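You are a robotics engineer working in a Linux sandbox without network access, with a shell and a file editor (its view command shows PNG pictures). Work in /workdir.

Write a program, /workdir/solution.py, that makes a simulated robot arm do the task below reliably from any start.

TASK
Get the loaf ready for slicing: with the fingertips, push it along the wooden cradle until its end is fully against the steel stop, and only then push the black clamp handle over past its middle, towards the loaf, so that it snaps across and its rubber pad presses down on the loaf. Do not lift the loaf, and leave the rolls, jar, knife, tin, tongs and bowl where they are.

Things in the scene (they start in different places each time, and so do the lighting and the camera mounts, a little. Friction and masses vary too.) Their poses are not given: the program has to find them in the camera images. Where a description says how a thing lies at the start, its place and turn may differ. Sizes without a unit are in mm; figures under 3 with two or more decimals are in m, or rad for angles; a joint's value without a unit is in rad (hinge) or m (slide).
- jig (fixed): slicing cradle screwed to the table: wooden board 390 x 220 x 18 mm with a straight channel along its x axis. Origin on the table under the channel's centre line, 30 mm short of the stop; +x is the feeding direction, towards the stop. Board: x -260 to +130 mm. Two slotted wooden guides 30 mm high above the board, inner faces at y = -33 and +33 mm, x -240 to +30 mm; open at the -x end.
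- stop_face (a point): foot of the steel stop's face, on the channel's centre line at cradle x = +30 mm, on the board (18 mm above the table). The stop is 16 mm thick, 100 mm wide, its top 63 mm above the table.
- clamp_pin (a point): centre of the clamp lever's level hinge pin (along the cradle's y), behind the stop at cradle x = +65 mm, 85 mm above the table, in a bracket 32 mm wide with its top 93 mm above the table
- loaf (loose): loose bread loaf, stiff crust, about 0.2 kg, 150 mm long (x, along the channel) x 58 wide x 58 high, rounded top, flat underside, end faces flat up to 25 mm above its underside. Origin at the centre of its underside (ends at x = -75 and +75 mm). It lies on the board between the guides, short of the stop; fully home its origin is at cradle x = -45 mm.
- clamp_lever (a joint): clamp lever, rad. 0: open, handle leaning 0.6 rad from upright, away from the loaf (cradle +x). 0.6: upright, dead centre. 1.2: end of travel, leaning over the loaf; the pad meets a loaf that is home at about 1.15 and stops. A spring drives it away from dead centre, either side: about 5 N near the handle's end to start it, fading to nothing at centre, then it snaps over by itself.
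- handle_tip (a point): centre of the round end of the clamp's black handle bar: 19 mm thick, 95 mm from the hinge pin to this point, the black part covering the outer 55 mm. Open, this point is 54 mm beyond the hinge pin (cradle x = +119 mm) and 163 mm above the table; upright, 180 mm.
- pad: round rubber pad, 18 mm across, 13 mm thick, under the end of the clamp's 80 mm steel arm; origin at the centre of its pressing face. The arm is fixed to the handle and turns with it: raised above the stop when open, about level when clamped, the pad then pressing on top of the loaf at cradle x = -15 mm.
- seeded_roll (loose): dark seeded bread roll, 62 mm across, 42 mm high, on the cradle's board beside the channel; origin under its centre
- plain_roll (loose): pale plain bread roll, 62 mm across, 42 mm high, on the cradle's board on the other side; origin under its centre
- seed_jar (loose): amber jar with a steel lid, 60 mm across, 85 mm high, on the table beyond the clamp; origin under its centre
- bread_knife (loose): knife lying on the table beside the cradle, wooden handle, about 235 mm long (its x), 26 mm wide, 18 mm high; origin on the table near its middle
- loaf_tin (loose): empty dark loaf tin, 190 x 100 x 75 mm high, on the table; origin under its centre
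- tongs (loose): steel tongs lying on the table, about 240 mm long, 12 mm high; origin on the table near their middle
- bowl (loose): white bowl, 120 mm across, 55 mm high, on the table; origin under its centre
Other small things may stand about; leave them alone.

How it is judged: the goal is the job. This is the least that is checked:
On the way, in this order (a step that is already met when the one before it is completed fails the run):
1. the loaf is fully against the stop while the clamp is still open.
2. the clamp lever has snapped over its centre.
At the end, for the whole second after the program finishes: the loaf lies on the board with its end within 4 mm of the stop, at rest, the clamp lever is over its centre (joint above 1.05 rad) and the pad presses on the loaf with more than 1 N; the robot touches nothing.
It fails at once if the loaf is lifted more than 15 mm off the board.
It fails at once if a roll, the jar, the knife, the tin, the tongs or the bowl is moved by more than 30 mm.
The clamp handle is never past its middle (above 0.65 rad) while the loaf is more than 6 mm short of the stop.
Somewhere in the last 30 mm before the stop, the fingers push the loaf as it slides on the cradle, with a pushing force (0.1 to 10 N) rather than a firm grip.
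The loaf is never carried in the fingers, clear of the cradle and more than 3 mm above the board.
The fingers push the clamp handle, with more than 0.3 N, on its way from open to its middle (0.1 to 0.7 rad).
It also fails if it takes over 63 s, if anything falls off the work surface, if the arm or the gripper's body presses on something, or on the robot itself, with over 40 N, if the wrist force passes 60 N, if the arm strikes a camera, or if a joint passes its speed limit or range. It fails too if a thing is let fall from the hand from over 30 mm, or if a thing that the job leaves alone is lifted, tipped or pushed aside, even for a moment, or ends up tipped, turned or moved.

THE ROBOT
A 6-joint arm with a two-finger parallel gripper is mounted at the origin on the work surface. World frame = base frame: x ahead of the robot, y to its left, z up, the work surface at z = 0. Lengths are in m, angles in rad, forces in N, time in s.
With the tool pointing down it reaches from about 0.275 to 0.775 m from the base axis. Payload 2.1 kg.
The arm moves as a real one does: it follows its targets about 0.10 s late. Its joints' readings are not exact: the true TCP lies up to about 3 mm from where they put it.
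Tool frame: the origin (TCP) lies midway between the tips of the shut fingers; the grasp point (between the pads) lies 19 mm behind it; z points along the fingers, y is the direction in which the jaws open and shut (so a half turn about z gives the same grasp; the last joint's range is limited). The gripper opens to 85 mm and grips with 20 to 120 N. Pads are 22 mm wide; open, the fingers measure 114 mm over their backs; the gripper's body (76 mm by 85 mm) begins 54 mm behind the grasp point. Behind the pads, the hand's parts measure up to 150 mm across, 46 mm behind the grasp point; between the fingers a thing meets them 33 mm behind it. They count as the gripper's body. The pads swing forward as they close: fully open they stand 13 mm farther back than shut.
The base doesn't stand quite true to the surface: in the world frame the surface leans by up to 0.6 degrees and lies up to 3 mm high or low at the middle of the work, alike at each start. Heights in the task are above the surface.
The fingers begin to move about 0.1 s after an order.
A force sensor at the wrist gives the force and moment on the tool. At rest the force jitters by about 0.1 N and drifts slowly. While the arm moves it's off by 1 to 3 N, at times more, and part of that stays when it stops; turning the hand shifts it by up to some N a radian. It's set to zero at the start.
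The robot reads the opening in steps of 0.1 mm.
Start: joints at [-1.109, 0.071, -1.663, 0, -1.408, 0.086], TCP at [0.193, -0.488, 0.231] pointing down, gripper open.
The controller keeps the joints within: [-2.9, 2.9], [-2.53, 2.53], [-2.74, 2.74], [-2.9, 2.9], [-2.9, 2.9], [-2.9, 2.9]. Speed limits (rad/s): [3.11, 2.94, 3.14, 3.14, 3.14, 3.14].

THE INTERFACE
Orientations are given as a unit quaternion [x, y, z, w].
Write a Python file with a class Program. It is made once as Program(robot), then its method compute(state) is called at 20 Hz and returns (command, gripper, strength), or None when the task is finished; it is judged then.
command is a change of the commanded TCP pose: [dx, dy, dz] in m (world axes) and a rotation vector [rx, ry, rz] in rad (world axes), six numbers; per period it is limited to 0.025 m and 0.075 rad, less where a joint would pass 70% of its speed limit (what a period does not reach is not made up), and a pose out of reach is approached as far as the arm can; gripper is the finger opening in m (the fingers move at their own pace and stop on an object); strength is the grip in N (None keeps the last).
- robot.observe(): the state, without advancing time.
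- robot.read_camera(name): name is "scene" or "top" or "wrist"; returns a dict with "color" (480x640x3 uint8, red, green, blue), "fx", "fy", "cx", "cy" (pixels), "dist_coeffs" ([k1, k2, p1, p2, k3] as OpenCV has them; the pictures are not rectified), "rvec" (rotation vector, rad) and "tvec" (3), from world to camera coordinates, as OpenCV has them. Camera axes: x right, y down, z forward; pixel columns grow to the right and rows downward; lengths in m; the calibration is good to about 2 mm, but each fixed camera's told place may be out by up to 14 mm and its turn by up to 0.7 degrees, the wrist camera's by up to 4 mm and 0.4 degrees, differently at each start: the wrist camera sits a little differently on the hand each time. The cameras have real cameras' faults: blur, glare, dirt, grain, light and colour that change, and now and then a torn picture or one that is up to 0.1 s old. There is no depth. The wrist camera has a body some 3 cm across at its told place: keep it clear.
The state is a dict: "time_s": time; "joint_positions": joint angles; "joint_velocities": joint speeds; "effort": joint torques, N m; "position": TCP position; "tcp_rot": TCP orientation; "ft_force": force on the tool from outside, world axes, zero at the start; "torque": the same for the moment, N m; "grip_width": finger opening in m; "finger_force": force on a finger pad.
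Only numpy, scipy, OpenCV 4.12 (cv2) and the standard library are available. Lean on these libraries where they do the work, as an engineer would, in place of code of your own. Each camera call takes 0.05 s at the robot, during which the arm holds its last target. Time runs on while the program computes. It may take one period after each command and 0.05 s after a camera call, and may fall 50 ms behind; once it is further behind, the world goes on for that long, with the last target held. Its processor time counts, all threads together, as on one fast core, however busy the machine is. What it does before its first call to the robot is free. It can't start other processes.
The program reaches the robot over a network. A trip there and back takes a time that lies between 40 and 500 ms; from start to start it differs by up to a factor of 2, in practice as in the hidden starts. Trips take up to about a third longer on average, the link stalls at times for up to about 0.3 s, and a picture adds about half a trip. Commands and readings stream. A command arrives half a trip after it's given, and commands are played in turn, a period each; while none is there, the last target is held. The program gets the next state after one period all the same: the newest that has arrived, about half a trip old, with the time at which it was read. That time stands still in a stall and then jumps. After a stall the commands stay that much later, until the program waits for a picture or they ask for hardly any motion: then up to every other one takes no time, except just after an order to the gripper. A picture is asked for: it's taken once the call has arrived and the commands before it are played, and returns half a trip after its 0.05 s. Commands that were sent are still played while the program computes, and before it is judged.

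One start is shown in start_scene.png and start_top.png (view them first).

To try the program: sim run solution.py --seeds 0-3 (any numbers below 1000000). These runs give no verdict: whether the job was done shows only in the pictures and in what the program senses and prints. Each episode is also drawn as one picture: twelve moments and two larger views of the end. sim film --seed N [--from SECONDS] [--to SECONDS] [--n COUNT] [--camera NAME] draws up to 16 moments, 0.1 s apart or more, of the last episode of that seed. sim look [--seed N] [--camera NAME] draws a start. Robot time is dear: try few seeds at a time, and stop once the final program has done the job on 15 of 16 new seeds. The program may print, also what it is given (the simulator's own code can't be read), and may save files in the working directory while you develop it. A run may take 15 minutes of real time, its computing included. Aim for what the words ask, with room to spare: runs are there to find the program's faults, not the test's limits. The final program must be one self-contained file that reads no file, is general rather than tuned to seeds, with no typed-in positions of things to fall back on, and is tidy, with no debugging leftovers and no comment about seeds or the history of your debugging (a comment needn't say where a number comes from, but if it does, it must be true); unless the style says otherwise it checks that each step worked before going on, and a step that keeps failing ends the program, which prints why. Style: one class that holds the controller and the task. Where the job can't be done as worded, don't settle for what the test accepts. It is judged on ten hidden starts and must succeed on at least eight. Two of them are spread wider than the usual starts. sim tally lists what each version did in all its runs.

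View /workdir/start_scene.png

View /workdir/start_top.png

```bash
cd /workdir; ls -la; sim --help; sim run --help; sim look --help; sim film --help; nproc; python3 -c "import cv2,scipy,numpy;print(cv2.__version__,scipy.__version__,numpy.__version__)"
```

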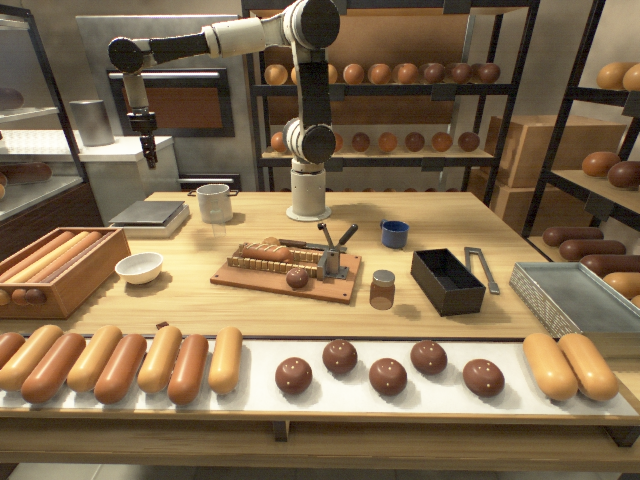

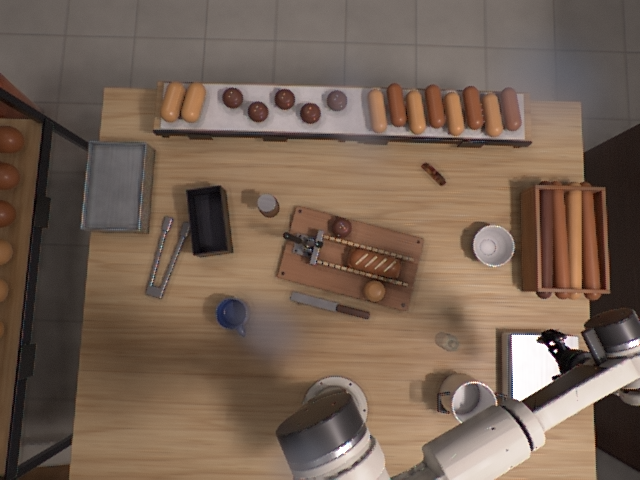

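```text
total 888
drwxr-xr-x  3 agent agent   4096 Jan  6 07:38 .
drwxr-xr-x 23 root  root    4096 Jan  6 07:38 ..
drwxr-xr-x  2 agent agent   4096 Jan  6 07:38 pics
-rw-r--r--  1 agent agent 498922 Jan  1  1970 start_scene.png
-rw-r--r--  1 agent agent 397216 Jan  1  1970 start_top.png
usage: sim [-h] {run,look,film,tally} ...

positional arguments:
  {run,look,film,tally}

options:
  -h, --help            show this help message and exit
usage: sim run [-h] [--seeds SEEDS] [--film] program

positional arguments:
  program

options:
  -h, --help     show this help message and exit
  --seeds SEEDS
  --film
usage: sim look [-h] [--seed SEED] [--camera CAMERA]

options:
  -h, --help       show this help message and exit
  --seed SEED
  --camera CAMERA
usage: sim film [-h] [--seed SEED] [--from START] [--to STOP] [--n N]
                [--camera CAMERA]

options:
  -h, --help       show this help message and exit
  --seed SEED
  --from START
  --to STOP
  --n N
  --camera CAMERA
4
4.12.0 1.16.1 2.3.5
```

```bash
cd /workdir; for s in 0 1 2 3 4 5 6 7; do sim look --seed $s --camera top; done; sim look --seed 0 --camera wrist; sim look --seed 0; ls -la pics; sim tally
```

```text
picture: /workdir/pics/look_1.png
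picture: /workdir/pics/look_2.png
picture: /workdir/pics/look_3.png
picture: /workdir/pics/look_4.png
picture: /workdir/pics/look_5.png
picture: /workdir/pics/look_6.png
picture: /workdir/pics/look_7.png
picture: /workdir/pics/look_8.png
picture: /workdir/pics/look_9.png
picture: /workdir/pics/look_10.png
total 4428
drwxr-xr-x 2 agent agent   4096 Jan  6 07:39 .
drwxr-xr-x 3 agent agent   4096 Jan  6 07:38 ..
-rw-r--r-- 1 agent agent 394176 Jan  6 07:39 look_1.png
-rw-r--r-- 1 agent agent 611114 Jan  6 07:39 look_10.png
-rw-r--r-- 1 agent agent 399616 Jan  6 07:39 look_2.png
-rw-r--r-- 1 agent agent 510345 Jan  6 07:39 look_3.png
-rw-r--r-- 1 agent agent 415164 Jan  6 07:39 look_4.png
-rw-r--r-- 1 agent agent 393305 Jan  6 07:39 look_5.png
-rw-r--r-- 1 agent agent 402391 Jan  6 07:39 look_6.png
-rw-r--r-- 1 agent agent 542538 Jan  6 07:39 look_7.png
-rw-r--r-- 1 agent agent 405813 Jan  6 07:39 look_8.png
-rw-r--r-- 1 agent agent 424049 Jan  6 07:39 look_9.png
no runs yet
```

```bash
cd /workdir; cat > /tmp/mont.py <<'E'
import sys,cv2,numpy as np
out=sys.argv[1]; n=int(sys.argv[2]); ims=[cv2.imread(f) for f in sys.argv[3:]]
while len(ims)%n: ims.append(ims[0]*0)
cv2.imwrite(out,np.vstack([np.hstack(ims[i:i+n]) for i in range(0,len(ims),n)]))
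E
python3 /tmp/mont.py /tmp/m.png 3 pics/look_{1..9}.png
```

View /tmp/m.png

View /workdir/pics/look_10.png

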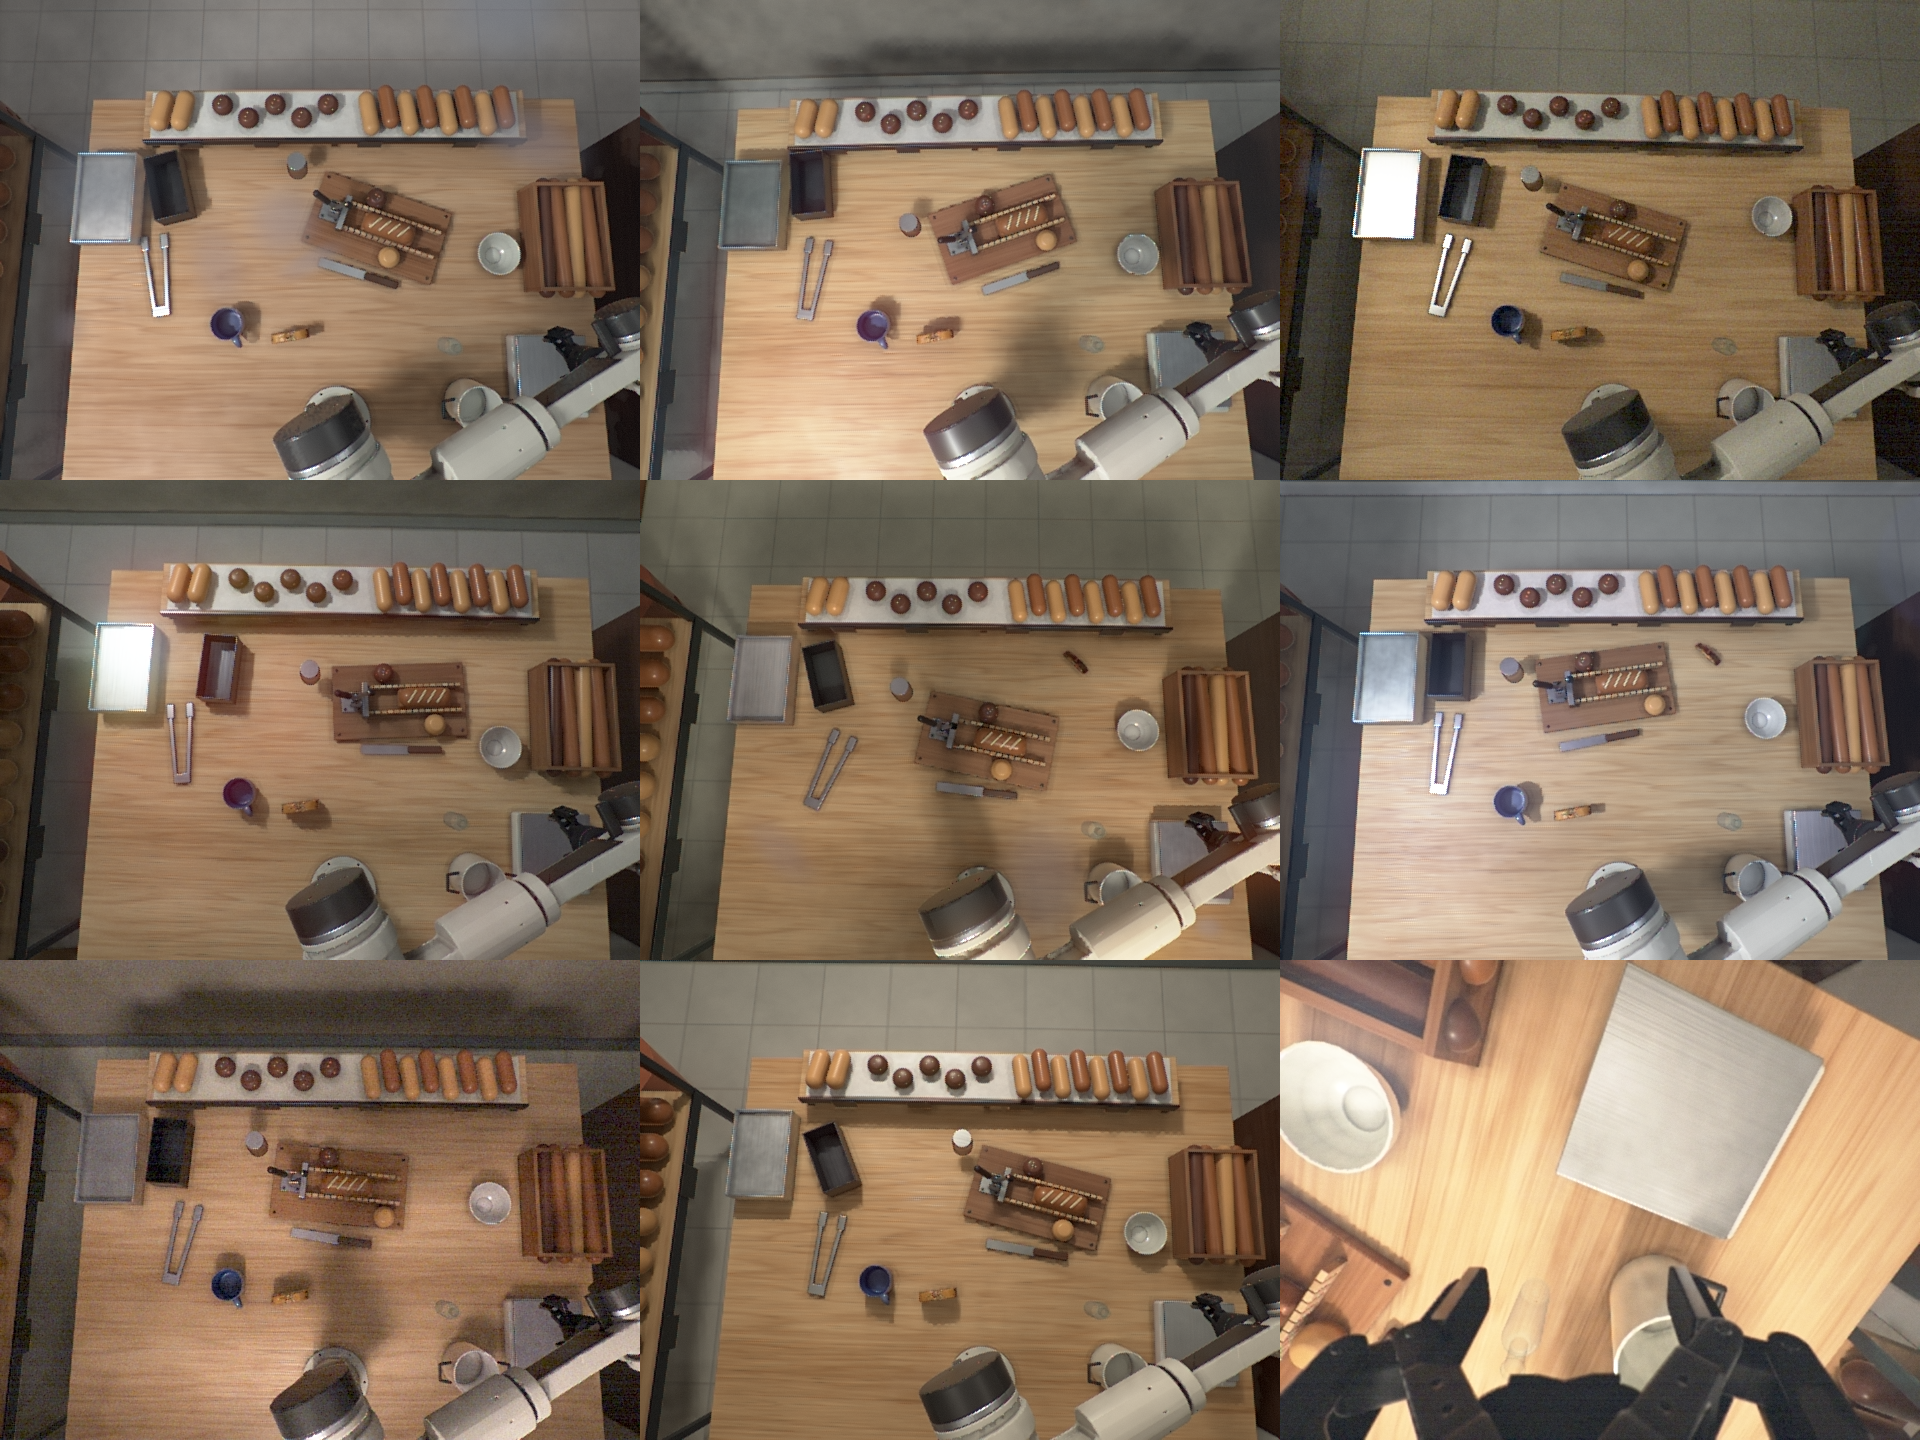

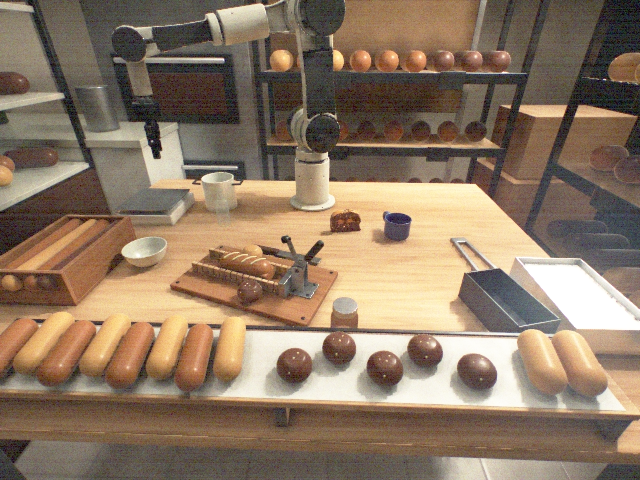

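```bash
cd /workdir; mkdir -p dev data; cat > dev/probe.py <<'E'
import numpy as np, pickle, time
from scipy.spatial.transform import Rotation as R
class Program:
    def __init__(s, robot):
        s.r=robot; s.g=s.run()
    def compute(s,st):
        s.st=st
        return next(s.g,None)
    def run(s):
        np.set_printoptions(precision=4,suppress=True)
        print(s.st)
        for n in ("top","scene","wrist"):
            c=s.r.read_camera(n)
            Rm=R.from_rotvec(c['rvec']).as_matrix(); p=-Rm.T@c['tvec']
            print(n,{k:v for k,v in c.items() if k!='color'},p,Rm, s.r.observe()['time_s'])
        Rt=R.from_quat(s.st['tcp_rot']).as_matrix()
        print('tool',Rt,'cam in tool',Rt.T@(p-s.st['position']),Rt.T@Rm.T)
        yield np.zeros(6),0.085,None
E
sim run dev/probe.py --seeds 0
```

```text
seed 0: ran (1.88 s)
  peaks (forces smoothed over 0.04 s; joint_speed as a share of its limit): {'wrist_N': 0.04, 'joint_speed': 0.0}
  printed:
    {'time_s': 0.0, 'joint_positions': array([-1.1085,  0.0709, -1.6637,  0.0001, -1.4077,  0.0865]), 'joint_velocities': array([ 0.0007, -0.0004, -0.0017, -0.0004, -0.0008, -0.0002]), 'effort': array([  0.0229, -24.3074,  21.3729,  -0.8391,  -0.0127,   0.0227]), 'position': array([ 0.1926, -0.4882,  0.2309]), 'tcp_rot': array([ 0.8267, -0.5626, -0.0003, -0.0002]), 'ft_force': array([0., 0., 0.]), 'torque': array([-0.    , -0.0005,  0.0003]), 'finger_force': 0.0, 'grip_width': 0.08536}
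    top {'fx': 432.1133333333333, 'fy': 431.56666666666666, 'cx': 324.15333333333336, 'cy': 239.78666666666666, 'dist_coeffs': array([-0.0562,  0.0644,  0.0006,  0.0008, -0.0208]), 'rvec': array([ 2.1312, -2.1584,  0.1696]), 'tvec': array([0.0386, 0.5054, 1.1841])} [0.3205 0.0402 1.2469] [[-0.013  -0.9999  0.0046]
     [-0.9884  0.0122 -0.1517]
     [ 0.1516 -0.0065 -0.9884]] 0.1333
    scene {'fx': 332.17777777777775, 'fy': 332.17777777777775, 'cx': 319.5, 'cy': 239.5, 'dist_coeffs': array([ 0.001 , -0.0002,  0.    ,  0.    ,  0.    ]), 'rvec': array([ 1.5586,  1.615 , -0.9219]), 'tvec': array([-0.0335, -0.1384,  1.364 ])} [1.2479 0.0674 0.5648] [[-0.0308  0.9995  0.0082]
     [ 0.5012  0.0226 -0.865 ]
     [-0.8648 -0.0226 -0.5016]] 0.2667
    wrist {'fx': 307.06666666666666, 'fy': 323.46666666666664, 'cx': 319.5, 'cy': 239.5, 'dist_coeffs': array([0.0112, 0.0008, 0.    , 0.    , 0.    ]), 'rvec': array([-0.5692,  2.9913,  0.4786]), 'tvec': array([-0.0117,  0.4584,  0.5438])} [ 0.2115 -0.5671  0.3736] [[-0.9301 -0.3673  0.0002]
     [-0.3489  0.8837  0.3121]
     [-0.1148  0.2902 -0.9501]] 0.4583
    tool [[ 0.367  -0.9302 -0.0003]
     [-0.9302 -0.367   0.0007]
     [-0.0008 -0.     -1.    ]] cam in tool [ 0.0803  0.0115 -0.1428] [[ 0.0003 -0.9503 -0.3113]
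     [ 1.      0.0003  0.0003]
     [-0.0002 -0.3113  0.9503]]
seed 0 drawn, picture: /workdir/pics/film_1_0.png
1 run
```

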